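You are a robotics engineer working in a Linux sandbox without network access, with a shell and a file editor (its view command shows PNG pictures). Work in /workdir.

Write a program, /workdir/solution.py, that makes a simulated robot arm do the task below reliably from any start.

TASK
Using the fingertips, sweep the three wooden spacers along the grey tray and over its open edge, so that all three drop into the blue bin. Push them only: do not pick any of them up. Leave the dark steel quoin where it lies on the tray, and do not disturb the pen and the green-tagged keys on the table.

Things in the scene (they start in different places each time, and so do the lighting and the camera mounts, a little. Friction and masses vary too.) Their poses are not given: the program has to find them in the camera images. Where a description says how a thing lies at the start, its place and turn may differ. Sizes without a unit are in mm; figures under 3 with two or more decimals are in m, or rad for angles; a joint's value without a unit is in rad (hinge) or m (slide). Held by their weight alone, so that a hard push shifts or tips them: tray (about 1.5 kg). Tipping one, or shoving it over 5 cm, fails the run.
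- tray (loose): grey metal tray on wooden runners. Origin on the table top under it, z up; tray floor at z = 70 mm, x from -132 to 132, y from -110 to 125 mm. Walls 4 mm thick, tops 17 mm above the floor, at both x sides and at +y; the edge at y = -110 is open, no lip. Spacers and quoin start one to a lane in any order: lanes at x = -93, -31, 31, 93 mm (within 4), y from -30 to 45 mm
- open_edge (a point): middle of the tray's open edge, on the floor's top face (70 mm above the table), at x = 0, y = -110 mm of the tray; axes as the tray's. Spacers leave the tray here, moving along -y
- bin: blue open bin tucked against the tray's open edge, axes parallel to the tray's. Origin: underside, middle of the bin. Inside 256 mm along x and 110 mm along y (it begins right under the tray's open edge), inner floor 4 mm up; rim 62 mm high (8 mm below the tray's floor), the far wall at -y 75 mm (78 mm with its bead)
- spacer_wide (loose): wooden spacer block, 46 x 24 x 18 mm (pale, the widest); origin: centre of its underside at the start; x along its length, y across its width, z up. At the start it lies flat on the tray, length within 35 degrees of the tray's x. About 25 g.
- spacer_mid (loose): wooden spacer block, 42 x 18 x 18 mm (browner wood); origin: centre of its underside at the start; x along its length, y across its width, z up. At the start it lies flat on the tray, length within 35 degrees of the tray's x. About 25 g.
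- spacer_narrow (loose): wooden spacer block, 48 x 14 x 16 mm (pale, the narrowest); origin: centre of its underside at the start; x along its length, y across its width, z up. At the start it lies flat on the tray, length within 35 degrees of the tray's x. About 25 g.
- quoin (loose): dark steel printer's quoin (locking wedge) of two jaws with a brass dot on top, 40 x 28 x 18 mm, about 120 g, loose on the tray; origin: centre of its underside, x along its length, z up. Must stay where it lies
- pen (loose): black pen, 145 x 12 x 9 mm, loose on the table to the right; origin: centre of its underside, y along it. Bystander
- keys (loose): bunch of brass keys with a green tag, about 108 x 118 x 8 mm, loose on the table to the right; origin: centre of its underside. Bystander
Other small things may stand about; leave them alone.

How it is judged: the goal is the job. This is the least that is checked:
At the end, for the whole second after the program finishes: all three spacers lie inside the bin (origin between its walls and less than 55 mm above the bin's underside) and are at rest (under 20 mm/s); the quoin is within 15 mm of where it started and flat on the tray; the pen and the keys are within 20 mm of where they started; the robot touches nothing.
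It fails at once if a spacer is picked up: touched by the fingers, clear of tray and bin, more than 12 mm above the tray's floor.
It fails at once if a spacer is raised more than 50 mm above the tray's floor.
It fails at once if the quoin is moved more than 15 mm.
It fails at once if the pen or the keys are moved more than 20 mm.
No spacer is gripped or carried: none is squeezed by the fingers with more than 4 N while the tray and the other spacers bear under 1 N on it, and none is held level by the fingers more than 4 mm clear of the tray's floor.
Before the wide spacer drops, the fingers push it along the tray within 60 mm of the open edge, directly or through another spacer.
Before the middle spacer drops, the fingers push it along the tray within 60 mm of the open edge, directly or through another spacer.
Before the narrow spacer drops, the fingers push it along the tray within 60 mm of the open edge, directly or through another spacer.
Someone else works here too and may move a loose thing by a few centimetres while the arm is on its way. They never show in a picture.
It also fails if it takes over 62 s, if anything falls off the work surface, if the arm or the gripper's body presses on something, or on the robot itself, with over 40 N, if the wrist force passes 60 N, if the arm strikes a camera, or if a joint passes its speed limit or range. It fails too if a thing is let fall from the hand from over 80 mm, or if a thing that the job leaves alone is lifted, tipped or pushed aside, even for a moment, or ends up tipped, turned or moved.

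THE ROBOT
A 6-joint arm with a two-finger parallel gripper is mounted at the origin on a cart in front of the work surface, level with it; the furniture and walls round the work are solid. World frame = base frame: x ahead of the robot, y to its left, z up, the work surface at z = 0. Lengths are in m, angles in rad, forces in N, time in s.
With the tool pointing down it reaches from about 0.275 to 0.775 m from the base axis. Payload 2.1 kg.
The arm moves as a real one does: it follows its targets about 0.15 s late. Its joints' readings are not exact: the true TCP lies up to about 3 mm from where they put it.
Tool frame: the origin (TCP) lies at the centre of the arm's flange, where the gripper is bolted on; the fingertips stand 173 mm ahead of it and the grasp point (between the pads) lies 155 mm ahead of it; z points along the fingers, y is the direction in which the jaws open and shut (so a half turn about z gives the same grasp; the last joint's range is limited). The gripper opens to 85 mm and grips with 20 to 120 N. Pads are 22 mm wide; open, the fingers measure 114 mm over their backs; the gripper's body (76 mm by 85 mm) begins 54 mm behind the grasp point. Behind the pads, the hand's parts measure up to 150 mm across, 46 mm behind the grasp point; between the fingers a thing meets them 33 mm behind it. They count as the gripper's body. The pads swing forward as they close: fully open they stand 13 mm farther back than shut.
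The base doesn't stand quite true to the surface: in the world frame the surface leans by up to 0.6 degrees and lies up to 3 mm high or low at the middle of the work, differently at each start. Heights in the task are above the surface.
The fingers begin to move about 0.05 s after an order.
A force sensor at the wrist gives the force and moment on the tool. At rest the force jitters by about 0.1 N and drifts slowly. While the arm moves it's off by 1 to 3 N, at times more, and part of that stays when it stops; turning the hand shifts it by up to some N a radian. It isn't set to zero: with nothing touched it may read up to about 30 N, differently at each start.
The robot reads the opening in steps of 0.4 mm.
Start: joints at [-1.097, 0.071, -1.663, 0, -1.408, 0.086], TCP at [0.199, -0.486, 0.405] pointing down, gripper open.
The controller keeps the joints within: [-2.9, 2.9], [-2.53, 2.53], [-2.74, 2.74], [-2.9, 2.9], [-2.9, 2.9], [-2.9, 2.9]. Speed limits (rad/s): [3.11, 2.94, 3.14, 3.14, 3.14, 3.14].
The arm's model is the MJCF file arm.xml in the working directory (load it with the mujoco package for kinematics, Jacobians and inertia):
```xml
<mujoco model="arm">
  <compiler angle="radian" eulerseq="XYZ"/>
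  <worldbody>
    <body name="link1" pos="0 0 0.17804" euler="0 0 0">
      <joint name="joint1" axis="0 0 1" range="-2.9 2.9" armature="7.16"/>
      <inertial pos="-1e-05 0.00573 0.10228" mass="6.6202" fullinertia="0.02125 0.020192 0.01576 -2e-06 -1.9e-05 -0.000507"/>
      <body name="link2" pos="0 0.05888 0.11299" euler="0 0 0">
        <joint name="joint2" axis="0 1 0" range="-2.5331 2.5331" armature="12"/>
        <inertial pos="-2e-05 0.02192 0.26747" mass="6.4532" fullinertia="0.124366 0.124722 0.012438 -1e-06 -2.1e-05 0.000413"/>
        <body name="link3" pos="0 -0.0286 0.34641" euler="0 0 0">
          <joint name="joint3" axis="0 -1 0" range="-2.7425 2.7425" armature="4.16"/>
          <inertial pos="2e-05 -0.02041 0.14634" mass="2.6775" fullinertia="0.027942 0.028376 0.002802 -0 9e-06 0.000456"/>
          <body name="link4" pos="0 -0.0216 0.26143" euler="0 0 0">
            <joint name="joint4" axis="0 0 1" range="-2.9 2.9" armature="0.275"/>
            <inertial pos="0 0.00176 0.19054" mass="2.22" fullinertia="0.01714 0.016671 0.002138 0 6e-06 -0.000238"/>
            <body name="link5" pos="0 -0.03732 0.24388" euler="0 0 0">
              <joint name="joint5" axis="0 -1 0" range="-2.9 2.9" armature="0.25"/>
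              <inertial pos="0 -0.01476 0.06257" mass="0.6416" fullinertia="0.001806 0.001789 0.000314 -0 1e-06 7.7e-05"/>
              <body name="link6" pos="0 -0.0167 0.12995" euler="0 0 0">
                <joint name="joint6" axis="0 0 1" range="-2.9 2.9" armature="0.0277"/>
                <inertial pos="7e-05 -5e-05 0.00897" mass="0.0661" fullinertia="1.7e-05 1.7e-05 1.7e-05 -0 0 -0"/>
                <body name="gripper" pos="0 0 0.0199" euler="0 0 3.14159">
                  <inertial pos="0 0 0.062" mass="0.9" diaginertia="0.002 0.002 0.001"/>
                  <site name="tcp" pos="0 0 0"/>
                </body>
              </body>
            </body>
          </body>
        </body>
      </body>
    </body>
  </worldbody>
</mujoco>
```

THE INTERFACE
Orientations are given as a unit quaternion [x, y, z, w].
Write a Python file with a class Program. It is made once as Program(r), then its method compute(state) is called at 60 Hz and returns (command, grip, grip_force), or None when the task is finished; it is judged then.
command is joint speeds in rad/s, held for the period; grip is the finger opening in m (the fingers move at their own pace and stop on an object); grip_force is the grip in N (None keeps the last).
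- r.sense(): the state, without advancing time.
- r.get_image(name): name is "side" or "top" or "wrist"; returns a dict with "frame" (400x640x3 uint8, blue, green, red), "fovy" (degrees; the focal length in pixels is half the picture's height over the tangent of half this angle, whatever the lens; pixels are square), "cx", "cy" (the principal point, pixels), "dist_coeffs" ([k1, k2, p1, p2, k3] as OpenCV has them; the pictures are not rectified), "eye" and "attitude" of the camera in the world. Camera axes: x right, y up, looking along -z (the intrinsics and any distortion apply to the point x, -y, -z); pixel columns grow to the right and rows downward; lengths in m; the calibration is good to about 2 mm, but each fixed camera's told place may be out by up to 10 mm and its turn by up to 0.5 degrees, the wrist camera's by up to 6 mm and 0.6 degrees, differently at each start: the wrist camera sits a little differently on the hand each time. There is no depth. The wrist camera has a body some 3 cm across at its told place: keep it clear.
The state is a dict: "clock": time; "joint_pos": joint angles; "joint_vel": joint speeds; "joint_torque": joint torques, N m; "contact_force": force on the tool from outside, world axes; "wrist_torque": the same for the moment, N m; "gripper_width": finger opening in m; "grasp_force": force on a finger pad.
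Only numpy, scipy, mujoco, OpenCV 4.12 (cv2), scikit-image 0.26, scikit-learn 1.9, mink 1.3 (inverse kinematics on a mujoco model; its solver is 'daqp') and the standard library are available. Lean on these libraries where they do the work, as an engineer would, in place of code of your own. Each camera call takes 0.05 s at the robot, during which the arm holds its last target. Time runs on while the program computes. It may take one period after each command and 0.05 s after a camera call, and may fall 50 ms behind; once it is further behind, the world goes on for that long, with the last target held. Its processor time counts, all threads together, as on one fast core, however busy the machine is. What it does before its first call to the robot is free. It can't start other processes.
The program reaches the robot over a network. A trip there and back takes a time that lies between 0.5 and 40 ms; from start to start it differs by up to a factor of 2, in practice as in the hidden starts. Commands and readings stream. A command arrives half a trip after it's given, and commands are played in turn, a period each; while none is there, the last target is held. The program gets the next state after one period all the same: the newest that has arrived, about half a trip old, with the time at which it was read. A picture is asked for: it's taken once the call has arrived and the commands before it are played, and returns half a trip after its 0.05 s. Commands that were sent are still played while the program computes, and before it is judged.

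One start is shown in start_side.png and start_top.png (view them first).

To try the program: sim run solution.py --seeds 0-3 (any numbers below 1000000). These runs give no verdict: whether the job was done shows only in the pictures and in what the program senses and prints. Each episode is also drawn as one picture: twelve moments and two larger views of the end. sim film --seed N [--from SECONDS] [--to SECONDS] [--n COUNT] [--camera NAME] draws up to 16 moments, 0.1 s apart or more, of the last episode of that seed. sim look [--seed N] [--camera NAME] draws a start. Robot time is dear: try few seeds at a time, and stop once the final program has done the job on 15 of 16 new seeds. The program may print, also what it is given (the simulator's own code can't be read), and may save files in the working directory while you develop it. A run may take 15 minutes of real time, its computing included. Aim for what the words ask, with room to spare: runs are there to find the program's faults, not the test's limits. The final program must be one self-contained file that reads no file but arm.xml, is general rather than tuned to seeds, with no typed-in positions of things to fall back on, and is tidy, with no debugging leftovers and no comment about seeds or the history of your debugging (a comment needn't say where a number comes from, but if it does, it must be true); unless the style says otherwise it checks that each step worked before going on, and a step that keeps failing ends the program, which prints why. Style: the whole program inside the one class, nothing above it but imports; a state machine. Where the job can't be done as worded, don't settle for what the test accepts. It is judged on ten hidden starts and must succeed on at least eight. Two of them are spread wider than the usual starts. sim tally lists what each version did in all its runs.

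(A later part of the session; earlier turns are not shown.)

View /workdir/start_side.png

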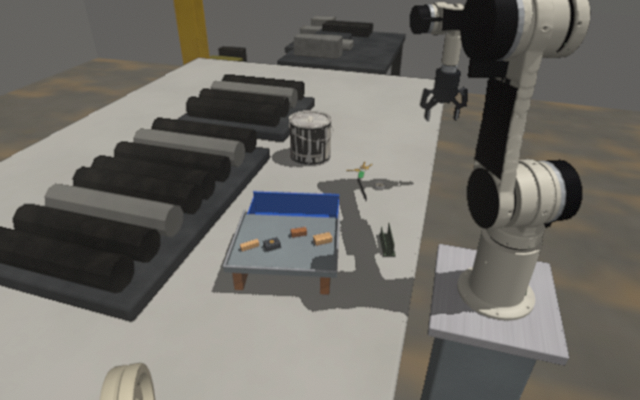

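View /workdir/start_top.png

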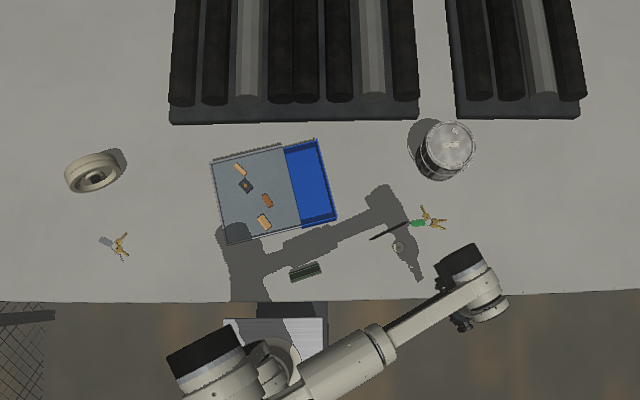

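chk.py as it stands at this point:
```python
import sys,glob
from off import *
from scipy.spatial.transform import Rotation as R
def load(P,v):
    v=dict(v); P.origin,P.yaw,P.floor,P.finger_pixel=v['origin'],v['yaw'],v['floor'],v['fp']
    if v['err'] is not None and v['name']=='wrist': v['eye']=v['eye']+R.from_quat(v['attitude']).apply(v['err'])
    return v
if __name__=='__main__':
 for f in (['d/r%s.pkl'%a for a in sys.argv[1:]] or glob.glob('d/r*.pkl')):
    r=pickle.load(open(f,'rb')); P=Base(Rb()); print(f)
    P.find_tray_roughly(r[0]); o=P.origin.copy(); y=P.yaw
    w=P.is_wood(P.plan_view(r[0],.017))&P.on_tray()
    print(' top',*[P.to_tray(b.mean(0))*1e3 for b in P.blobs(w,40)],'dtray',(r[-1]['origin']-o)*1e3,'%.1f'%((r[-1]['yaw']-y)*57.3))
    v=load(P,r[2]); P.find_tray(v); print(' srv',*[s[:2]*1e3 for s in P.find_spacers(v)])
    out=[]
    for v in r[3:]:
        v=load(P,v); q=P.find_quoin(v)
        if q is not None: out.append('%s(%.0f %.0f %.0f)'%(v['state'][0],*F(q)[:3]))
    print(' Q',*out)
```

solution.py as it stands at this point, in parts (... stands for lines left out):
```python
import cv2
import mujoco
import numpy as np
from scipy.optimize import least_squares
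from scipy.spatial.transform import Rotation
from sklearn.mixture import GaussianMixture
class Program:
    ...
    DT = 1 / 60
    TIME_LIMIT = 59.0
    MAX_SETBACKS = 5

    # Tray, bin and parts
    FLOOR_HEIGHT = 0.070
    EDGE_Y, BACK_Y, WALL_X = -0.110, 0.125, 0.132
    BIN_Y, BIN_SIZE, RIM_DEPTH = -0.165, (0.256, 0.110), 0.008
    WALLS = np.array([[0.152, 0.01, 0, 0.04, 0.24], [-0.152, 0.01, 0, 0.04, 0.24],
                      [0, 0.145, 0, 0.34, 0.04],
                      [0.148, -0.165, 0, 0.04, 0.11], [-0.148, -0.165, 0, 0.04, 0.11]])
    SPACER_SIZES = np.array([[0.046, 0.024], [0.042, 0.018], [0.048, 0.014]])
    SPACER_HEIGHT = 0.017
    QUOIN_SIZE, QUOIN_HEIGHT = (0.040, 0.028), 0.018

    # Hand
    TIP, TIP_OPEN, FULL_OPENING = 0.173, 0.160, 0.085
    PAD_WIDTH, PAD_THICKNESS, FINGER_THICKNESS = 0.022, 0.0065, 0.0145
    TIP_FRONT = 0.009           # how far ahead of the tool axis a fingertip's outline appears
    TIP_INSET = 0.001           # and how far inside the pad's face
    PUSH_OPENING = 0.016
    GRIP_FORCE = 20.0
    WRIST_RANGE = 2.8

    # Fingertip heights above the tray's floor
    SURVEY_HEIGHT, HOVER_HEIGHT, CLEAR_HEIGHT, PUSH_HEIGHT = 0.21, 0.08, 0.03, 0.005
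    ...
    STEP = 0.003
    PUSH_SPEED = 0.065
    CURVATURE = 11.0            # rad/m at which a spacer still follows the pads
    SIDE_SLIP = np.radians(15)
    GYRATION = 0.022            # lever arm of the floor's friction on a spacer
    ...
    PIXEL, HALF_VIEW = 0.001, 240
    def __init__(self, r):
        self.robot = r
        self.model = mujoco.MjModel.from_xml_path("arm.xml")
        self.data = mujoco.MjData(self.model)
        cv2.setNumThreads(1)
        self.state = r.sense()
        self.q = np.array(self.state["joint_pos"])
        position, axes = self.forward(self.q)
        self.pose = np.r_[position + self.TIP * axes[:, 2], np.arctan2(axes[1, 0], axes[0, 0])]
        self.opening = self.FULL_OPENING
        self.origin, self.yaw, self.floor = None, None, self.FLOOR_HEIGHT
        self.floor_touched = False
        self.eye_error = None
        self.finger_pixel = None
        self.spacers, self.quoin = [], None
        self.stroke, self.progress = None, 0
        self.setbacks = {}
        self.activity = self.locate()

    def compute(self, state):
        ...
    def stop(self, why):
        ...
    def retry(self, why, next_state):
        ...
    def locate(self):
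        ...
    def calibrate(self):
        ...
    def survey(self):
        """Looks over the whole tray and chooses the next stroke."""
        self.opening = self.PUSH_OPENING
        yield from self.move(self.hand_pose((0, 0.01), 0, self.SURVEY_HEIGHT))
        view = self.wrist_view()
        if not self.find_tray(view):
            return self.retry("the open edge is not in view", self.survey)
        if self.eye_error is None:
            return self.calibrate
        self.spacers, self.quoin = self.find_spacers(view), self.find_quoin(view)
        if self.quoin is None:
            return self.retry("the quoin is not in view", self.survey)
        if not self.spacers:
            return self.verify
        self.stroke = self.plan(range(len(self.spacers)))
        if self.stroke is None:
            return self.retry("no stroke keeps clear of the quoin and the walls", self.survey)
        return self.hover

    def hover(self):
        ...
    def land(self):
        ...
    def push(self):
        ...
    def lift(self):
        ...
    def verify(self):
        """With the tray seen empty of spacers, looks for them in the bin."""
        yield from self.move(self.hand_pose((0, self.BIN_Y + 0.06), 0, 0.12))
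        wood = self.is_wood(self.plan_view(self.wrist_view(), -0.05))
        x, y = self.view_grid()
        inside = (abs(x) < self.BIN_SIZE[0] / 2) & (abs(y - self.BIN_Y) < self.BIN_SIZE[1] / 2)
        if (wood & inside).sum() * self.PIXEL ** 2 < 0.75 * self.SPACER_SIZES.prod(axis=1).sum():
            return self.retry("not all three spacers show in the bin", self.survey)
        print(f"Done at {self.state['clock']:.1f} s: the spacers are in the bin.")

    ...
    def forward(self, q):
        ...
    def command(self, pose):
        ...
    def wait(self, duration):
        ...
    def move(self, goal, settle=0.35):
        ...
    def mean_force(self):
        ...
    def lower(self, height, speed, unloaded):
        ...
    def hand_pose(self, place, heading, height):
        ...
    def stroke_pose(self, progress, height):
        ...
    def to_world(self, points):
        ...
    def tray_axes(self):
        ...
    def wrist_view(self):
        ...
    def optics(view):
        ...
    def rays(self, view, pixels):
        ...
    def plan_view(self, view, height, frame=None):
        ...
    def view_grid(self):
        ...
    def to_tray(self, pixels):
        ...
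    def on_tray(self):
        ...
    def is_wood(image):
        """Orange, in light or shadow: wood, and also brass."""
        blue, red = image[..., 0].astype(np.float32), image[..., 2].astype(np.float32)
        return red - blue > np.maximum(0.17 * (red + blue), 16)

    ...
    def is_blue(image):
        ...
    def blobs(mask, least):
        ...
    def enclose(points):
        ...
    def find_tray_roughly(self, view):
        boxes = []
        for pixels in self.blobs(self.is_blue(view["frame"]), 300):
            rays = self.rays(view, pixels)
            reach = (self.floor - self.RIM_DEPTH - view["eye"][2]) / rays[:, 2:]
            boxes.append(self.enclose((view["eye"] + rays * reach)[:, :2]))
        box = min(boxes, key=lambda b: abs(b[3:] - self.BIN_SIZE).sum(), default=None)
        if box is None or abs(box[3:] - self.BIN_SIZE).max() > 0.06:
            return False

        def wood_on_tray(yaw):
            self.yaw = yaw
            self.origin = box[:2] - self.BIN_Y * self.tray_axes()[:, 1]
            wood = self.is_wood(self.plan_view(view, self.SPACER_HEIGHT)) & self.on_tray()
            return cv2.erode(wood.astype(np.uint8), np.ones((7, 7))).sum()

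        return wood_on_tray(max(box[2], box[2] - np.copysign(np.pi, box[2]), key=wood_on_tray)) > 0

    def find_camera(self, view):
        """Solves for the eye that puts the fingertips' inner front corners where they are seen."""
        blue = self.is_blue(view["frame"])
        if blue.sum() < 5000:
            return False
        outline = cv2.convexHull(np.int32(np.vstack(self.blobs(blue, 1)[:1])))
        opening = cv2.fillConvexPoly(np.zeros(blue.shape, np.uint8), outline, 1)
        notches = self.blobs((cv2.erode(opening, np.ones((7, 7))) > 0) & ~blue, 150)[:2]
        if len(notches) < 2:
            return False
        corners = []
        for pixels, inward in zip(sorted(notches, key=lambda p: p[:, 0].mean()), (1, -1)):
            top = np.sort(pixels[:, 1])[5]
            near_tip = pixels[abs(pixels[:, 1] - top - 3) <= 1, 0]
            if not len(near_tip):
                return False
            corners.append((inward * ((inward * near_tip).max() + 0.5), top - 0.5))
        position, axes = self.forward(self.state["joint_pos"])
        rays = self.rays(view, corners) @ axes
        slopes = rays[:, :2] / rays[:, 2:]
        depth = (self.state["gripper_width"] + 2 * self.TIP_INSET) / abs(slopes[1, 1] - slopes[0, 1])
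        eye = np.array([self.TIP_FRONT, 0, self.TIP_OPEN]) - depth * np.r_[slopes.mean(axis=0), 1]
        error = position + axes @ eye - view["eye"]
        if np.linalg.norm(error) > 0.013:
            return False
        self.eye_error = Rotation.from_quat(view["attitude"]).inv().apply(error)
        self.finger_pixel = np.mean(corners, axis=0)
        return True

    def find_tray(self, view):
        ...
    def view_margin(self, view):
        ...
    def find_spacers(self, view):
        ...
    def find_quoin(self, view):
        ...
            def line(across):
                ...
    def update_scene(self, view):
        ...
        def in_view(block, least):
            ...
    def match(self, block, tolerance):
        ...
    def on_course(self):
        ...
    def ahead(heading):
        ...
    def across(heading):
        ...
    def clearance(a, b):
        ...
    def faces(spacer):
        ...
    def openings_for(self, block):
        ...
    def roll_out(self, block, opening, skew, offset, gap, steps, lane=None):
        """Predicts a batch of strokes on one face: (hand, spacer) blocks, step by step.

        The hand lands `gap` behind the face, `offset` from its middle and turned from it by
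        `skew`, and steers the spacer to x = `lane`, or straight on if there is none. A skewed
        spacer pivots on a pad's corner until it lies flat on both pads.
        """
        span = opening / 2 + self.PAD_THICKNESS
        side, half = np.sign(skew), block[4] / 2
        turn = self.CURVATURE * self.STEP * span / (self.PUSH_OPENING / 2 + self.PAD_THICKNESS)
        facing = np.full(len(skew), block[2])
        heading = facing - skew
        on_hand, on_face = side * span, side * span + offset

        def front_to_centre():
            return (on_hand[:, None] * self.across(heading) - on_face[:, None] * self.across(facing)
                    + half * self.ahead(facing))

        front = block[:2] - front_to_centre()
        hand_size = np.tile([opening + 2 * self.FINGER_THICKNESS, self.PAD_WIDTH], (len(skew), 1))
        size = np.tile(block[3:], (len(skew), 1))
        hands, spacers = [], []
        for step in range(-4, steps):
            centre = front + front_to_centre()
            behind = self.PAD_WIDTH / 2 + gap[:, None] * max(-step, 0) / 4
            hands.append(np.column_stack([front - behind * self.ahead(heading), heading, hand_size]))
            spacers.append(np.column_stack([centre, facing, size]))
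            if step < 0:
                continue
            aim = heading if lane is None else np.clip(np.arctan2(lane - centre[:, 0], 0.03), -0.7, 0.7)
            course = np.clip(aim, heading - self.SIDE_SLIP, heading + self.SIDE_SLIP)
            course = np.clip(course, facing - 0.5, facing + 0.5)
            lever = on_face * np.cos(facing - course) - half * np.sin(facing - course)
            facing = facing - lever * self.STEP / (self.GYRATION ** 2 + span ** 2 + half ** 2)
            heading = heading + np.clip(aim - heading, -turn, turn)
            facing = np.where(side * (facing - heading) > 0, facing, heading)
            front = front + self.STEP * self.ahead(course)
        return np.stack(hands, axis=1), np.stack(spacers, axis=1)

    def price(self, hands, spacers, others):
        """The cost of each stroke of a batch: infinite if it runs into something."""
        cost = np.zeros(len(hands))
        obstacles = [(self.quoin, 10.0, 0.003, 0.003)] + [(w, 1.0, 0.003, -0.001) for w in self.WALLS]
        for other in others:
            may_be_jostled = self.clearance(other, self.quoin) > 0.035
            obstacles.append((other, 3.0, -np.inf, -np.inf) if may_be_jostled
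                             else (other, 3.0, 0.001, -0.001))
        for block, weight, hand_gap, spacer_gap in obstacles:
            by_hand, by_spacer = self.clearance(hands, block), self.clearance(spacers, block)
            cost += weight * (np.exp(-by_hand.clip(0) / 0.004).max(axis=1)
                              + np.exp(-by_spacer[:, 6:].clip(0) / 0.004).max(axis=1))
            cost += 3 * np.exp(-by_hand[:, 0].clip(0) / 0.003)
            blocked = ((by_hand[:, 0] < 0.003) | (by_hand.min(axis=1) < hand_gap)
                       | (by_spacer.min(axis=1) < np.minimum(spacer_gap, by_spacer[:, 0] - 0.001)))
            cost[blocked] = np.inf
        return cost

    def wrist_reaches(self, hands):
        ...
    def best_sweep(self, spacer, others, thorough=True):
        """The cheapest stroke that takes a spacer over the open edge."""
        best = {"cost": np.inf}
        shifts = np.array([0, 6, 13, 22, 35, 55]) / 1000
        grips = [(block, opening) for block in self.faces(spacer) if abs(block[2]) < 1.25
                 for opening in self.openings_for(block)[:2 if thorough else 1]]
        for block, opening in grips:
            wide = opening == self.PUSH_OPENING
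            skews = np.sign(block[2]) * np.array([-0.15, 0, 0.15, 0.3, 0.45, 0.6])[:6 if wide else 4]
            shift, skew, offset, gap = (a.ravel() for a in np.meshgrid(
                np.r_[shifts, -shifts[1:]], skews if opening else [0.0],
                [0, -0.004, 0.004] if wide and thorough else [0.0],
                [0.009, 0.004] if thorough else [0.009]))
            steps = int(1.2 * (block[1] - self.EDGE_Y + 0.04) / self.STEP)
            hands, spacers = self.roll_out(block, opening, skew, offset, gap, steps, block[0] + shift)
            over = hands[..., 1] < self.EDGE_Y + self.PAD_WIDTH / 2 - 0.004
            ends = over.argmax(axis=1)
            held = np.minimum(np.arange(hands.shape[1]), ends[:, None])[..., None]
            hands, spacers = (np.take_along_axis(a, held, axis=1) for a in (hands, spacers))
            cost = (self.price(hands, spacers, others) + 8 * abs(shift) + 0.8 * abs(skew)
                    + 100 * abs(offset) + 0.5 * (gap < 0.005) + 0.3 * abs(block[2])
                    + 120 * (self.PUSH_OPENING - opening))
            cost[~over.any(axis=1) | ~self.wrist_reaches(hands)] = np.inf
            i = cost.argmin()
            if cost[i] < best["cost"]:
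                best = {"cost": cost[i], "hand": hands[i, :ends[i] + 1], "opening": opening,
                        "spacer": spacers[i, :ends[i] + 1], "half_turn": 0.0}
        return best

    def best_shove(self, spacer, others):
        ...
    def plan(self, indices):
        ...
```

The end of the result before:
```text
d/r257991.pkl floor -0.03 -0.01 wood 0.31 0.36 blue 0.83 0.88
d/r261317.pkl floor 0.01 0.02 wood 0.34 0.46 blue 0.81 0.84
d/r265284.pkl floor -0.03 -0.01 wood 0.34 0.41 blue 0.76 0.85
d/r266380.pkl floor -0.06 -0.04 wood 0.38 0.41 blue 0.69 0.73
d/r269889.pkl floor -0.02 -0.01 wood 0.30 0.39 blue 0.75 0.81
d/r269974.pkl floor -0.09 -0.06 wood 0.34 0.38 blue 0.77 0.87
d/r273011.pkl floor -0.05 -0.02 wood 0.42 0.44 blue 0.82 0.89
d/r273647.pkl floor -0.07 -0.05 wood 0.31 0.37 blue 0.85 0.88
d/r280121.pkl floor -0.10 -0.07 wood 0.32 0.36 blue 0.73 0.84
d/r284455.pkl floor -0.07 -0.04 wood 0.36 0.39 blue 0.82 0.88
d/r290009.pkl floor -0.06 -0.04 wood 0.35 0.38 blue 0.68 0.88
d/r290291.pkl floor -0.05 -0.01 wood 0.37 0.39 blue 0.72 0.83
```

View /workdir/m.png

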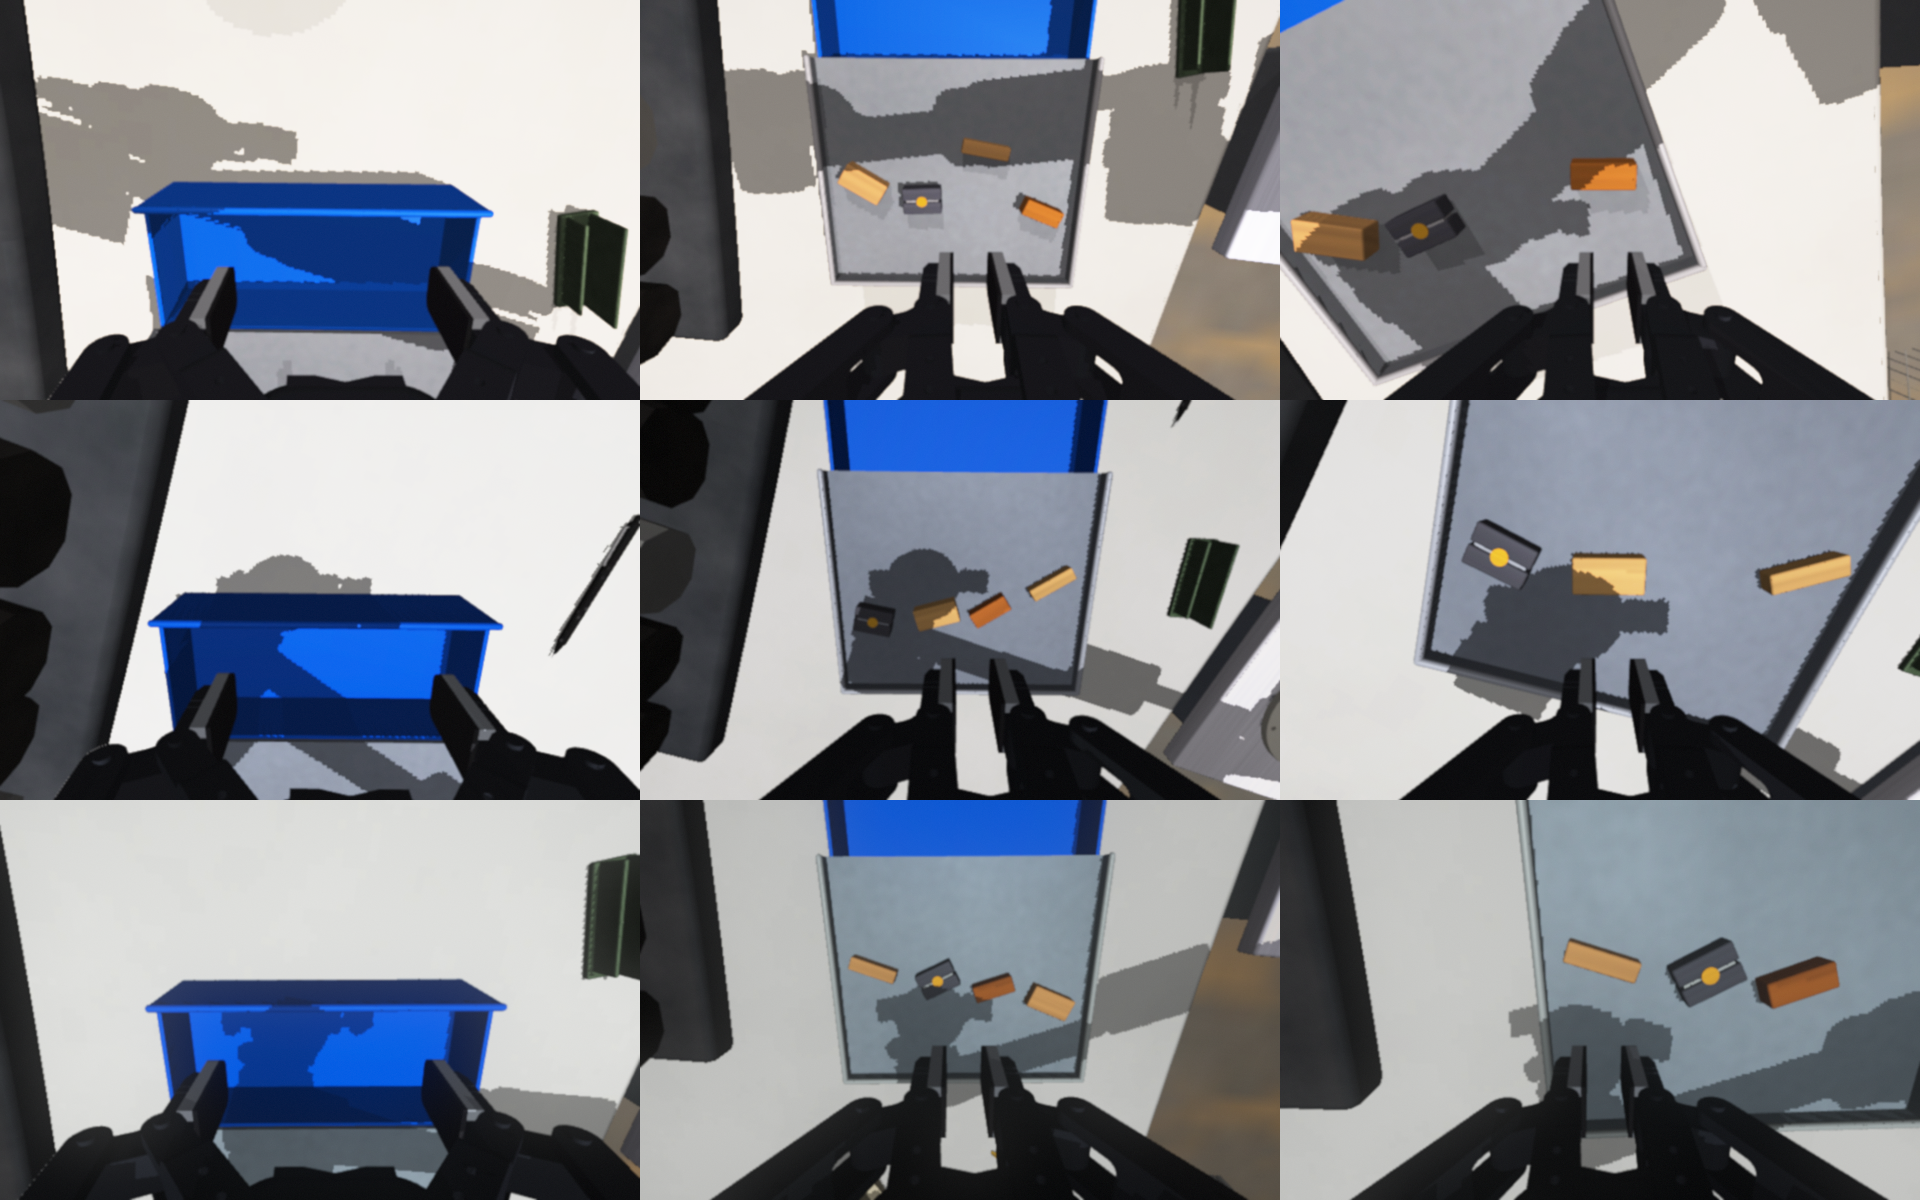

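```bash
cd /workdir; cp solution.py v2.py; python - <<'E'
s=open('solution.py').read()
def rep(a,b):
    global s
    assert s.count(a)==1,a
    s=s.replace(a,b)
rep("(red + blue), 16)","(red + blue), 9)")
rep('''        notches = self.blobs((cv2.erode(opening, np.ones((7, 7))) > 0) & ~blue, 150)[:2]
''','''        # Blur spreads bright blue over the dark fingers, so their edge is put at half the contrast.
        tint = cv2.subtract(view["frame"][..., 0], view["frame"][..., 2])
        fringe = ((cv2.dilate(np.uint8(~blue), np.ones((5, 5))) > 0)
                  & (tint < cv2.dilate(tint, np.ones((5, 5))) / 2))
        notches = self.blobs((cv2.erode(opening, np.ones((7, 7))) > 0) & (~blue | fringe), 150)[:2]
''')
open('solution.py','w').write(s)
E
cat > ba2.py <<'E'
from chk import *
import importlib
from scipy.optimize import least_squares
mount=np.array([0.0804,-0.0064,0.0308]); Rm=R.from_rotvec([2.0465,2.0458,0.3338])
for mod in ('v2','solution'):
  C=importlib.import_module(mod).Program; out=[]; sz=[]
  for f in sorted(glob.glob('d/r*.pkl')):
    r=pickle.load(open(f,'rb')); P=C(Rb()); P.state={'joint_pos':r[1]['q'],'gripper_width':r[1]['w']}; assert P.find_camera(r[1]); obs=[]; gaps=[]; lat=[]
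    for v0 in r[3:]:
        v0['err']=P.eye_error
        v=load(P,v0); Rt=(R.from_quat(v['attitude'])*Rm.inv()); tcp=v0['eye']-Rt.apply(mount)
        q=P.find_quoin(v)
        if q is not None and v['state'] in('survey','hover','land'):
            w=np.r_[P.to_world(q[:2]),P.floor+.018]; d=w-v['eye']; obs.append((v['eye'],R.from_quat(v['attitude']),Rt,R.from_quat(v['attitude']).inv().apply(d/np.linalg.norm(d))))
        if v['state']=='push' and v['prog']>15:
            S=P.find_spacers(v); i=np.argmin([np.linalg.norm(s[:2]-v['stroke']['spacer'][int(v['prog']),:2]) for s in S]); s=S[i]
            gaps.append(Rt.inv().apply(np.r_[P.to_world(s[:2]),P.floor]-tcp)[0]-s[4]/2)
        if v['state']=='hover' and f[3:9]=='280121': print(*[F(s) for s in P.find_spacers(v)])
        if v['state']=='survey': sz.append(len(P.find_spacers(v)))
    def res(x):
        o=[]
        for e,Rc,Rt,d in obs:
            p=(Rc*R.from_rotvec(x[3:6])).inv().apply(x[:3]-e); o+=list((p[:2]/p[2]-d[:2]/d[2])*339)
        return np.r_[o,x[3:6]/.005]
    s=least_squares(res,np.r_[w,np.zeros(3)],loss='soft_l1')
    out.append([(s.x[2]-P.floor)*1e3,np.median(gaps)*1e3,*P.eye_error*1e3])
  out=np.array(out); print(mod,'\n',out.T,out.mean(0),out.std(0),''.join(map(str,sz)))
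E
python ba2.py
```

```text
[-90.   30.4 -23.2  46.   24. ] [-31.5  15.   18.4  42.   18. ] [ 88.5  -4.8 -19.   42.7  11.1]
[-28.3  14.9  18.4  35.4  15.2] [ 95.4  -5.1 -20.3  48.   14. ]
[-31.2  15.5  18.4  42.   18. ]
v2 
 [[18.5 19.2 18.2 19.3 20.  20.4 16.8 19.3 12.4 18.4 14.1 16.2]
 [11.4 11.7 11.2 11.8 10.7 10.9 12.3 11.5 10.  12.1 10.9 11. ]
 [-1.   2.4 -2.9 -0.4  0.3 -3.9  2.2 -1.3  0.  -1.3  1.8  3.7]
 [-2.9  4.   2.   6.   2.   4.8  2.6  3.4 -2.5  5.9 -1.2  4.1]
 [ 3.7  1.5  4.5  4.5  0.1  2.3  0.8 -1.2 -7.3  2.3  2.2  0.1]] [17.7 11.3 -0.   2.4  1.1] [2.3 0.6 2.2 2.9 3.1] 21021021021021021021022210210210210210
[-90.2  29.6 -23.2  46.   24. ] [-30.7  14.1  18.4  42.   18. ] [ 91.4  -6.3 -19.   48.   14. ]
[-29.2  15.   17.7  42.   18. ] [ 95.4  -5.8 -20.2  48.   14. ]
[-30.9  14.7  18.4  42.   18. ]
solution 
 [[20.7 20.6 19.2 20.6 21.  21.9 18.2 20.5 16.  19.7 16.3 17.9]
 [11.3 11.4 11.3 11.9 10.9 10.8 12.2 11.5  9.8 11.9 10.3 10.8]
 [-1.3  2.3 -3.  -0.4  0.3 -4.   2.2 -1.4 -0.2 -1.4  1.5  3.9]
 [-2.8  3.9  2.3  6.3  2.3  4.9  2.7  3.5 -2.2  6.1 -1.5  4.2]
 [ 6.   3.   6.   6.   1.6  3.8  2.3  0.2 -3.4  5.3  4.5  2.3]] [19.4 11.2 -0.1  2.5  3.1] [1.8 0.7 2.2 3.  2.7] 21021021021021021021022210210210210210
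```

```bash
cd /workdir; python - <<'E'
s=open('solution.py').read()
def rep(a,b):
    global s
    assert s.count(a)==1,a
    s=s.replace(a,b)
rep("TIP_INSET = 0.001 ","TIP_INSET = 0.0007")
rep("self.spacers, self.quoin = [], None\n","self.spacers, self.quoin, self.quoin_start = [], None, None\n")
rep('''        if not self.spacers:
            return self.verify
''','''        if self.quoin_start is None:
            self.quoin_start = self.to_world(self.quoin[:2])
        if not self.spacers:
            return self.verify
''')
rep('''        print(f"Done at {self.state['clock']:.1f} s: the spacers are in the bin.")''','''        shift = np.linalg.norm(self.to_world(self.quoin[:2]) - self.quoin_start)
        print(f"Done at {self.state['clock']:.1f} s: the spacers are in the bin, "
              f"the quoin is {shift * 1000:.0f} mm from where it was first seen.")''')
rep('''        return wood_on_tray(max(box[2], box[2] - np.copysign(np.pi, box[2]), key=wood_on_tray)) > 0
''','''        # The tray lies on whichever long side of the bin shows wood.
        yaw = max(box[2], box[2] - np.copysign(np.pi, box[2]), key=wood_on_tray)
        return wood_on_tray(yaw) > 0
''')
rep('''        def wood_on_tray(yaw):
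''','''        def wood_on_tray(yaw):
            """Adopts the tray frame with this yaw and counts the wood it holds."""
''')
rep("    WALLS = np.array(","    # As blocks: the tray's two sides and back, then the bin's two sides\n    WALLS = np.array(")
rep("        obstacles = [(self.quoin,","        # Each obstacle: block, weight, least gap to the hand, least gap to the spacer\n        obstacles = [(self.quoin,")
rep("grips = [(block, opening)","options = [(block, opening)")
rep("                 for opening in self.openings_for(block)[:2","                   for opening in self.openings_for(block)[:2")
rep("in grips:","in options:")
rep('''        for step in range(-4, steps):''','''        for step in range(-4, steps):  # the negative steps close the gap''')
open('solution.py','w').write(s)
E
python mkdbg.py; cat solution.py | sed -n 1,215p; sim run solution.py --seeds 1000-1007
```

```text
import cv2
import mujoco
import numpy as np
from scipy.optimize import least_squares
from scipy.spatial.transform import Rotation
from sklearn.mixture import GaussianMixture


class Program:
    """Sweeps the wooden spacers off the tray into the bin, one stroke at a time.

    A state machine: each state is a generator that yields joint speeds and returns the next state.

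        locate -> calibrate -> survey -> hover -> land -> push -> lift -> survey ... -> verify

    Planning is done in the tray's frame. A heading h means pushing along (sin h, -cos h), so 0 is
    straight at the open edge. A block is a rectangle (x, y, heading, length, width) whose length
    lies across its heading. The hand pushes with the narrow sides of both pads, the wrist camera
    leading, so that the spacer stays in view.
    """

    DT = 1 / 60
    TIME_LIMIT = 59.0
    MAX_SETBACKS = 5

    # Tray, bin and parts
    FLOOR_HEIGHT = 0.070
    EDGE_Y, BACK_Y, WALL_X = -0.110, 0.125, 0.132
    BIN_Y, BIN_SIZE, RIM_DEPTH = -0.165, (0.256, 0.110), 0.008
    # As blocks: the tray's two sides and back, then the bin's two sides
    WALLS = np.array([[0.152, 0.01, 0, 0.04, 0.24], [-0.152, 0.01, 0, 0.04, 0.24],
                      [0, 0.145, 0, 0.34, 0.04],
                      [0.148, -0.165, 0, 0.04, 0.11], [-0.148, -0.165, 0, 0.04, 0.11]])
    SPACER_SIZES = np.array([[0.046, 0.024], [0.042, 0.018], [0.048, 0.014]])
    SPACER_HEIGHT = 0.017
    QUOIN_SIZE, QUOIN_HEIGHT = (0.040, 0.028), 0.018

    # Hand
    TIP, TIP_OPEN, FULL_OPENING = 0.173, 0.160, 0.085
    PAD_WIDTH, PAD_THICKNESS, FINGER_THICKNESS = 0.022, 0.0065, 0.0145
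    TIP_FRONT = 0.009           # how far ahead of the tool axis a fingertip's outline appears
    TIP_INSET = 0.0007          # and how far inside the pad's face
    PUSH_OPENING = 0.016
    GRIP_FORCE = 20.0
    WRIST_RANGE = 2.8

    # Fingertip heights above the tray's floor
    SURVEY_HEIGHT, HOVER_HEIGHT, CLEAR_HEIGHT, PUSH_HEIGHT = 0.21, 0.08, 0.03, 0.005

    # Strokes
    STEP = 0.003
    PUSH_SPEED = 0.065
    CURVATURE = 11.0            # rad/m at which a spacer still follows the pads
    SIDE_SLIP = np.radians(15)
    GYRATION = 0.022            # lever arm of the floor's friction on a spacer

    # Plan views: 1 mm pixels, centred on the tray's origin
    PIXEL, HALF_VIEW = 0.001, 240

    def __init__(self, r):
        self.robot = r
        self.model = mujoco.MjModel.from_xml_path("arm.xml")
        self.data = mujoco.MjData(self.model)
        cv2.setNumThreads(1)
        self.state = r.sense()
        self.q = np.array(self.state["joint_pos"])
        position, axes = self.forward(self.q)
        self.pose = np.r_[position + self.TIP * axes[:, 2], np.arctan2(axes[1, 0], axes[0, 0])]
        self.opening = self.FULL_OPENING
        self.origin, self.yaw, self.floor = None, None, self.FLOOR_HEIGHT
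        self.floor_touched = False
        self.eye_error = None
        self.finger_pixel = None
        self.spacers, self.quoin, self.quoin_start = [], None, None
        self.stroke, self.progress = None, 0
        self.setbacks = {}
        self.activity = self.locate()

    def compute(self, state):
        self.state = state
        if state["clock"] > self.TIME_LIMIT:
            return self.stop("out of time")
        while True:
            try:
                return next(self.activity), self.opening, self.GRIP_FORCE
            except StopIteration as finished:
                if finished.value is None:
                    return None
                self.activity = finished.value()

    def stop(self, why):
        print(f"Stopped at {self.state['clock']:.1f} s: {why}.")

    def retry(self, why, next_state):
        """Notes a failed step and names the state to go on with, or none if it keeps failing."""
        self.setbacks[why] = self.setbacks.get(why, 0) + 1
        if self.setbacks[why] >= self.MAX_SETBACKS:
            return self.stop(f"{why}, {self.MAX_SETBACKS} times over")
        print(f"Trying again at {self.state['clock']:.1f} s: {why}.")
        return next_state

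    # ------------------------------------------------------------------ states

    def locate(self):
        """Finds the bin, and the tray beside it, roughly in the overhead picture."""
        yield from self.wait(self.DT)
        if not self.find_tray_roughly(self.robot.get_image("top")):
            return self.retry("the bin is not in the overhead picture", self.locate)
        return self.calibrate

    def calibrate(self):
        """Finds where the wrist camera sits, from the open fingertips seen against the bin."""
        self.opening = self.FULL_OPENING
        yield from self.move(self.hand_pose((0, self.BIN_Y - 0.05), 0, 0.10), settle=0.45)
        if not self.find_camera(self.robot.get_image("wrist")):
            return self.retry("the fingertips were not made out", self.survey)
        return self.survey

    def survey(self):
        """Looks over the whole tray and chooses the next stroke."""
        self.opening = self.PUSH_OPENING
        yield from self.move(self.hand_pose((0, 0.01), 0, self.SURVEY_HEIGHT))
        view = self.wrist_view()
        if not self.find_tray(view):
            return self.retry("the open edge is not in view", self.survey)
        if self.eye_error is None:
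            return self.calibrate
        self.spacers, self.quoin = self.find_spacers(view), self.find_quoin(view)
        if self.quoin is None:
            return self.retry("the quoin is not in view", self.survey)
        if self.quoin_start is None:
            self.quoin_start = self.to_world(self.quoin[:2])
        if not self.spacers:
            return self.verify
        self.stroke = self.plan(range(len(self.spacers)))
        if self.stroke is None:
            return self.retry("no stroke keeps clear of the quoin and the walls", self.survey)
        return self.hover

    def hover(self):
        """Takes a close look from above the landing place and plans the stroke afresh."""
        self.opening = self.stroke["opening"]
        yield from self.move(self.stroke_pose(0, self.HOVER_HEIGHT))
        landing = self.stroke["hand"][0]
        quoin_in_place = self.update_scene(self.wrist_view())
        index = self.match(self.stroke["spacer"][0], 0.015)
        self.stroke = self.plan([index]) if quoin_in_place and index is not None else None
        if self.stroke is None:
            return self.retry("the scene changed on the way", self.survey)
        if np.linalg.norm(self.stroke["hand"][0, :2] - landing[:2]) > 0.03:
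            return self.retry("the landing place changed", self.hover)
        return self.land

    def land(self):
        """Lowers the fingertips behind the spacer; the first time it feels for the floor."""
        self.opening = self.stroke["opening"]
        self.progress = 0
        yield from self.move(self.stroke_pose(0, self.CLEAR_HEIGHT), settle=0.25)
        if not self.on_course():
            return self.retry("the scene changed on the way", self.survey)
        unloaded = yield from self.mean_force()
        height = self.PUSH_HEIGHT if self.floor_touched else 0.011
        if (yield from self.lower(height, 0.025, unloaded)):
            return self.retry("the fingers came down on something", self.lift)
        if not self.floor_touched:
            if not (yield from self.lower(-0.010, 0.007, unloaded)):
                return self.retry("the tray's floor was not felt", self.lift)
            self.floor = self.forward(self.state["joint_pos"])[0][2] - self.TIP
            self.floor_touched = True
            yield from self.move(self.stroke_pose(0, self.PUSH_HEIGHT), settle=0.2)
        return self.push

    def push(self):
        """Runs the stroke, watching the wrist force and the spacer."""
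        unloaded = yield from self.mean_force()
        last = len(self.stroke["hand"]) - 1
        next_look, speed = 0, 0.0
        while self.progress < last:
            if self.progress >= next_look:
                next_look += 0.024 / self.STEP
                if not self.on_course():
                    return self.retry("the spacer strayed from its path", self.lift)
            if np.linalg.norm(self.state["contact_force"] - unloaded) > 6.0:
                return self.retry("the fingers met resistance", self.lift)
            speed = min(speed + 0.4 * self.DT, self.PUSH_SPEED)
            self.progress = min(self.progress + speed * self.DT / self.STEP, last)
            yield self.command(self.stroke_pose(self.progress, self.PUSH_HEIGHT))
        yield from self.wait(0.25)
        return self.lift

    def lift(self):
        """Backs off along the stroke, so as not to drag a spacer upwards, and rises."""
        back = max(self.progress - 0.006 / self.STEP, 0)
        if back < self.progress and self.stroke["spacer"][int(back), 1] > self.EDGE_Y:
            yield from self.move(self.stroke_pose(back, self.PUSH_HEIGHT), settle=0)
        yield from self.move(np.r_[self.pose[:2], self.floor + self.CLEAR_HEIGHT, self.pose[3]],
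                             settle=0)
        return self.survey

    def verify(self):
        """With the tray seen empty of spacers, looks for them in the bin."""
        yield from self.move(self.hand_pose((0, self.BIN_Y + 0.06), 0, 0.12))
        wood = self.is_wood(self.plan_view(self.wrist_view(), -0.05))
        x, y = self.view_grid()
        inside = (abs(x) < self.BIN_SIZE[0] / 2) & (abs(y - self.BIN_Y) < self.BIN_SIZE[1] / 2)
        if (wood & inside).sum() * self.PIXEL ** 2 < 0.75 * self.SPACER_SIZES.prod(axis=1).sum():
            return self.retry("not all three spacers show in the bin", self.survey)
        shift = np.linalg.norm(self.to_world(self.quoin[:2]) - self.quoin_start)
        print(f"Done at {self.state['clock']:.1f} s: the spacers are in the bin, "
              f"the quoin is {shift * 1000:.0f} mm from where it was first seen.")

    # ------------------------------------------------------------------ motion

    def forward(self, q):
        self.data.qpos[:] = q
seed 1000: ran (33.27 s, 0.23 s of it while the program computed)
  peaks (forces smoothed over 0.04 s; joint_speed as a share of its limit): {'wrist_N': 8.03, 'joint_speed': 0.41}
  printed:
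    Done at 31.9 s: the spacers are in the bin, the quoin is 1 mm from where it was first seen.
seed 1001: ran (31.25 s, 0.23 s of it while the program computed)
  peaks (forces smoothed over 0.04 s; joint_speed as a share of its limit): {'wrist_N': 9.74, 'joint_speed': 0.31}
  printed:
    Done at 29.9 s: the spacers are in the bin, the quoin is 0 mm from where it was first seen.
seed 1002: ran (31.92 s, 0.26 s of it while the program computed)
  peaks (forces smoothed over 0.04 s; joint_speed as a share of its limit): {'wrist_N': 10.8, 'joint_speed': 0.42}
  printed:
    Done at 30.6 s: the spacers are in the bin, the quoin is 1 mm from where it was first seen.
seed 1003: ran (32.8 s, 0.23 s of it while the program computed)
  peaks (forces smoothed over 0.04 s; joint_speed as a share of its limit): {'wrist_N': 10.89, 'joint_speed': 0.34}
  printed:
    Done at 31.4 s: the spacers are in the bin, the quoin is 1 mm from where it was first seen.
seed 1004: ran (31.85 s, 0.22 s of it while the program computed)
  peaks (forces smoothed over 0.04 s; joint_speed as a share of its limit): {'wrist_N': 8.2, 'joint_speed': 0.36}
  printed:
    Done at 30.5 s: the spacers are in the bin, the quoin is 1 mm from where it was first seen.
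seed 1005: ran (31.61 s, 0.19 s of it while the program computed)
  peaks (forces smoothed over 0.04 s; joint_speed as a share of its limit): {'wrist_N': 13.55, 'joint_speed': 0.32}
  printed:
    Done at 30.3 s: the spacers are in the bin, the quoin is 1 mm from where it was first seen.
seed 1006: ran (31.68 s, 0.27 s of it while the program computed)
  peaks (forces smoothed over 0.04 s; joint_speed as a share of its limit): {'wrist_N': 11.68, 'joint_speed': 0.39}
  printed:
    Done at 30.3 s: the spacers are in the bin, the quoin is 1 mm from where it was first seen.
seed 1007: ran (31.99 s, 0.24 s of it while the program computed)
  peaks (forces smoothed over 0.04 s; joint_speed as a share of its limit): {'wrist_N': 9.34, 'joint_speed': 0.38}
  printed:
    Done at 30.6 s: the spacers are in the bin, the quoin is 0 mm from where it was first seen.
seed 1000 drawn, picture: /workdir/pics/film_24_1000.png
seed 1001 drawn, picture: /workdir/pics/film_24_1001.png
seed 1002 drawn, picture: /workdir/pics/film_24_1002.png
seed 1003 drawn, picture: /workdir/pics/film_24_1003.png
seed 1004 drawn, picture: /workdir/pics/film_24_1004.png
seed 1005 drawn, picture: /workdir/pics/film_24_1005.png
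seed 1006 drawn, picture: /workdir/pics/film_24_1006.png
seed 1007 drawn, picture: /workdir/pics/film_24_1007.png
8 run
```

```bash
cd /workdir; sim run solution.py --seeds 1008-1015 | grep -v drawn; python - <<'E'
import cv2,glob,numpy as np
T=[]
for s in range(1000,1016):
    im=cv2.imread(glob.glob(f'pics/film_*_{s}.png')[0]); T.append(cv2.resize(im[675:],(640,240),interpolation=cv2.INTER_AREA))
T+=[T[0]*0]*2
cv2.imwrite('m.png',np.vstack([np.hstack(T[i:i+3]) for i in range(0,18,3)]))
E
sim tally
```

View /workdir/m.png

```text
seed 1008: ran (32.11 s, 0.23 s of it while the program computed)
  peaks (forces smoothed over 0.04 s; joint_speed as a share of its limit): {'wrist_N': 8.12, 'joint_speed': 0.56}
  printed:
    Done at 30.8 s: the spacers are in the bin, the quoin is 2 mm from where it was first seen.
seed 1009: ran (31.06 s, 0.12 s of it while the program computed)
  peaks (forces smoothed over 0.04 s; joint_speed as a share of its limit): {'wrist_N': 8.05, 'joint_speed': 0.43}
  printed:
    Done at 29.7 s: the spacers are in the bin, the quoin is 1 mm from where it was first seen.
seed 1010: ran (31.54 s, 0.22 s of it while the program computed)
  peaks (forces smoothed over 0.04 s; joint_speed as a share of its limit): {'wrist_N': 10.4, 'joint_speed': 0.31}
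  printed:
    Done at 30.2 s: the spacers are in the bin, the quoin is 2 mm from where it was first seen.
seed 1011: ran (15.45 s)
  peaks (forces smoothed over 0.04 s; joint_speed as a share of its limit): {'wrist_N': 1.35, 'joint_speed': 0.42}
  printed:
    Trying again at 2.5 s: the fingertips were not made out.
    Trying again at 5.4 s: the fingertips were not made out.
    Trying again at 8.3 s: the fingertips were not made out.
    Trying again at 11.2 s: the fingertips were not made out.
    Stopped at 14.1 s: the fingertips were not made out, 5 times over.
seed 1012: ran (31.94 s, 0.2 s of it while the program computed)
  peaks (forces smoothed over 0.04 s; joint_speed as a share of its limit): {'wrist_N': 13.31, 'joint_speed': 0.33}
  printed:
    Done at 30.6 s: the spacers are in the bin, the quoin is 1 mm from where it was first seen.
seed 1013: ran (31.51 s, 0.21 s of it while the program computed)
  peaks (forces smoothed over 0.04 s; joint_speed as a share of its limit): {'wrist_N': 10.13, 'joint_speed': 0.34}
  printed:
    Done at 30.2 s: the spacers are in the bin, the quoin is 0 mm from where it was first seen.
seed 1014: ran (32.87 s, 0.23 s of it while the program computed)
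  peaks (forces smoothed over 0.04 s; joint_speed as a share of its limit): {'wrist_N': 8.51, 'joint_speed': 0.3}
  printed:
    Done at 31.5 s: the spacers are in the bin, the quoin is 0 mm from where it was first seen.
seed 1015: ran (30.37 s, 0.17 s of it while the program computed)
  peaks (forces smoothed over 0.04 s; joint_speed as a share of its limit): {'wrist_N': 7.52, 'joint_speed': 0.4}
  printed:
    Done at 29.0 s: the spacers are in the bin, the quoin is 1 mm from where it was first seen.
8 run
version 1, p0.py: 1 runs, on seeds 0; peak wrist force 0 N, highest fall 0 mm, largest shift of a thing to be left alone 0 mm
version 2, p1.py: 2 runs, on seeds 0-1; peak wrist force 13 N, highest fall 0 mm, largest shift of a thing to be left alone 0 mm
version 3, dbg.py: 7 runs, on seeds 0-6; peak wrist force 11 N, highest fall 43 mm, largest shift of a thing to be left alone 0 mm
version 4, dbg2.py: 3 runs, on seeds 6-8; peak wrist force 8 N, highest fall 35 mm, largest shift of a thing to be left alone 0 mm
version 5, dbg.py: 3 runs, on seeds 514,519,526; peak wrist force 12 N, highest fall 43 mm, largest shift of a thing to be left alone 0 mm
version 6, solution.py as it stands: 16 runs, on seeds 1000-1015; peak wrist force 14 N, highest fall 42 mm, largest shift of a thing to be left alone 0 mm
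```

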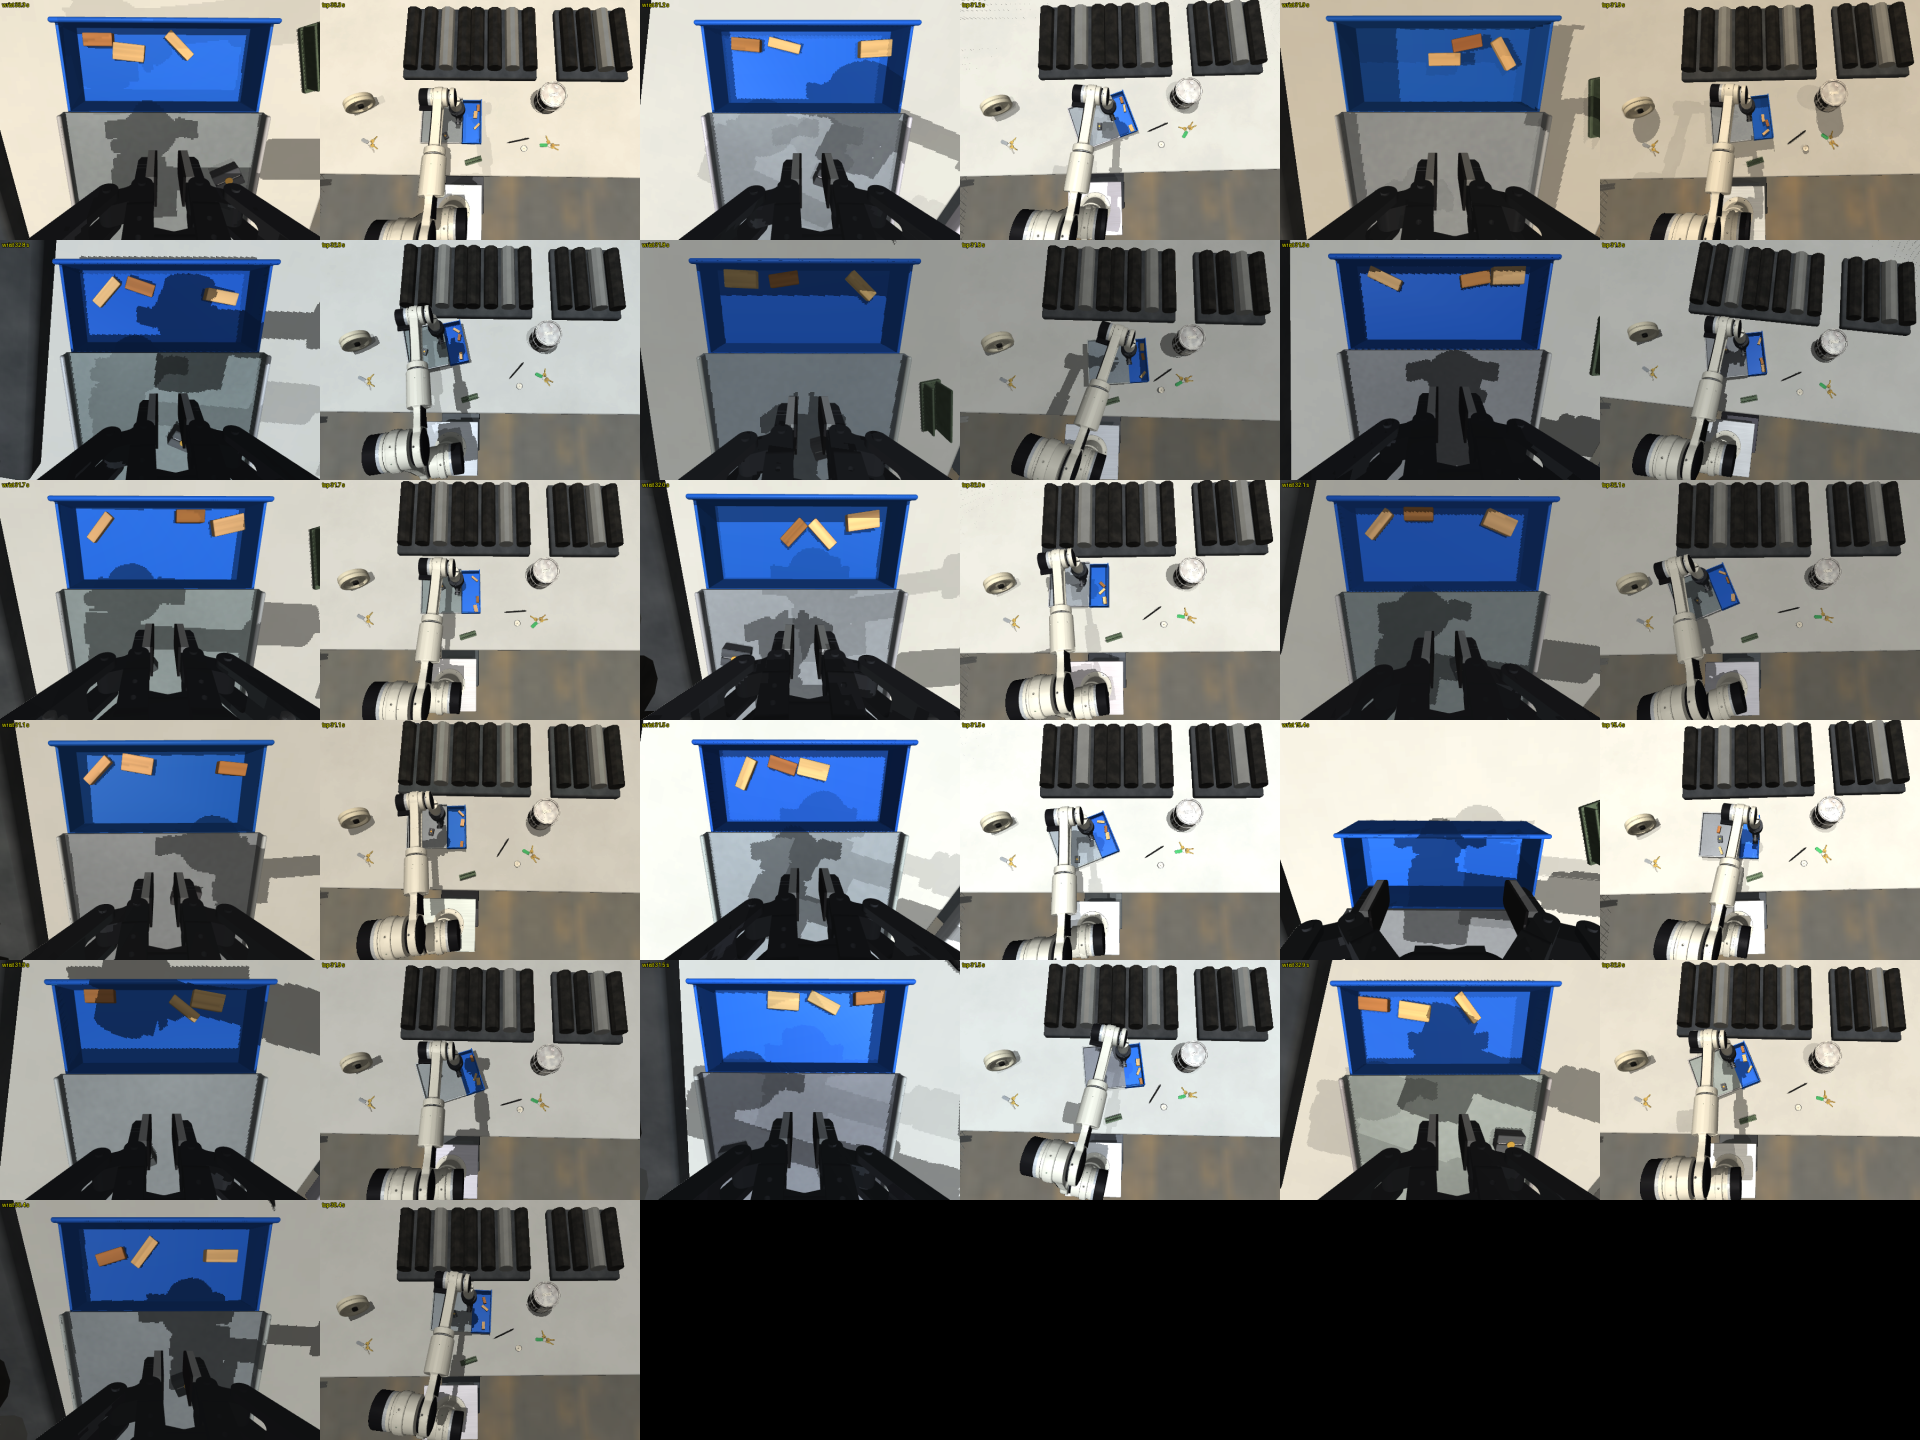

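```bash
cd /workdir; python - <<'E'
from chk import *
import solution
r=pickle.load(open('d/r273647.pkl','rb')); P=solution.Program(Rb()); P.state={'joint_pos':r[1]['q'],'gripper_width':r[1]['w']}
import inspect,textwrap
src=textwrap.dedent(inspect.getsource(solution.Program.find_camera)).replace("    if np.linalg.norm(error)","    print(corners,Rotation.from_quat(view['attitude']).inv().apply(error)*1e3,np.linalg.norm(error)*1e3)\n    if np.linalg.norm(error)")
ns=dict(vars(solution)); exec(src,ns)
im=cv2.imread(glob.glob('pics/film_*_1011.png')[0]); print(im.shape)
w=im[675:,:600]; cv2.imwrite('m.png',w)
s=400/w.shape[0]; w=cv2.resize(w,None,fx=s,fy=s); pad=640-w.shape[1]; w=cv2.copyMakeBorder(w,0,0,pad//2,pad-pad//2,cv2.BORDER_REPLICATE)
print(ns['find_camera'](P,dict(r[1],frame=w,cx=319.5,cy=199.5,dist_coeffs=np.zeros(5))))
print(ns['find_camera'](P,r[1]))
E
```

View /workdir/m.png

```text
(1125, 1200, 3)
[(np.float64(232.5), np.float64(266.5)), (np.float64(427.5), np.float64(265.5))] [1.7 2.9 5.3] 6.253161632601401
True
[(np.float64(226.5), np.float64(272.5)), (np.float64(430.5), np.float64(270.5))] [-1.3  3.3 -0.8] 3.654535568308298
True
```

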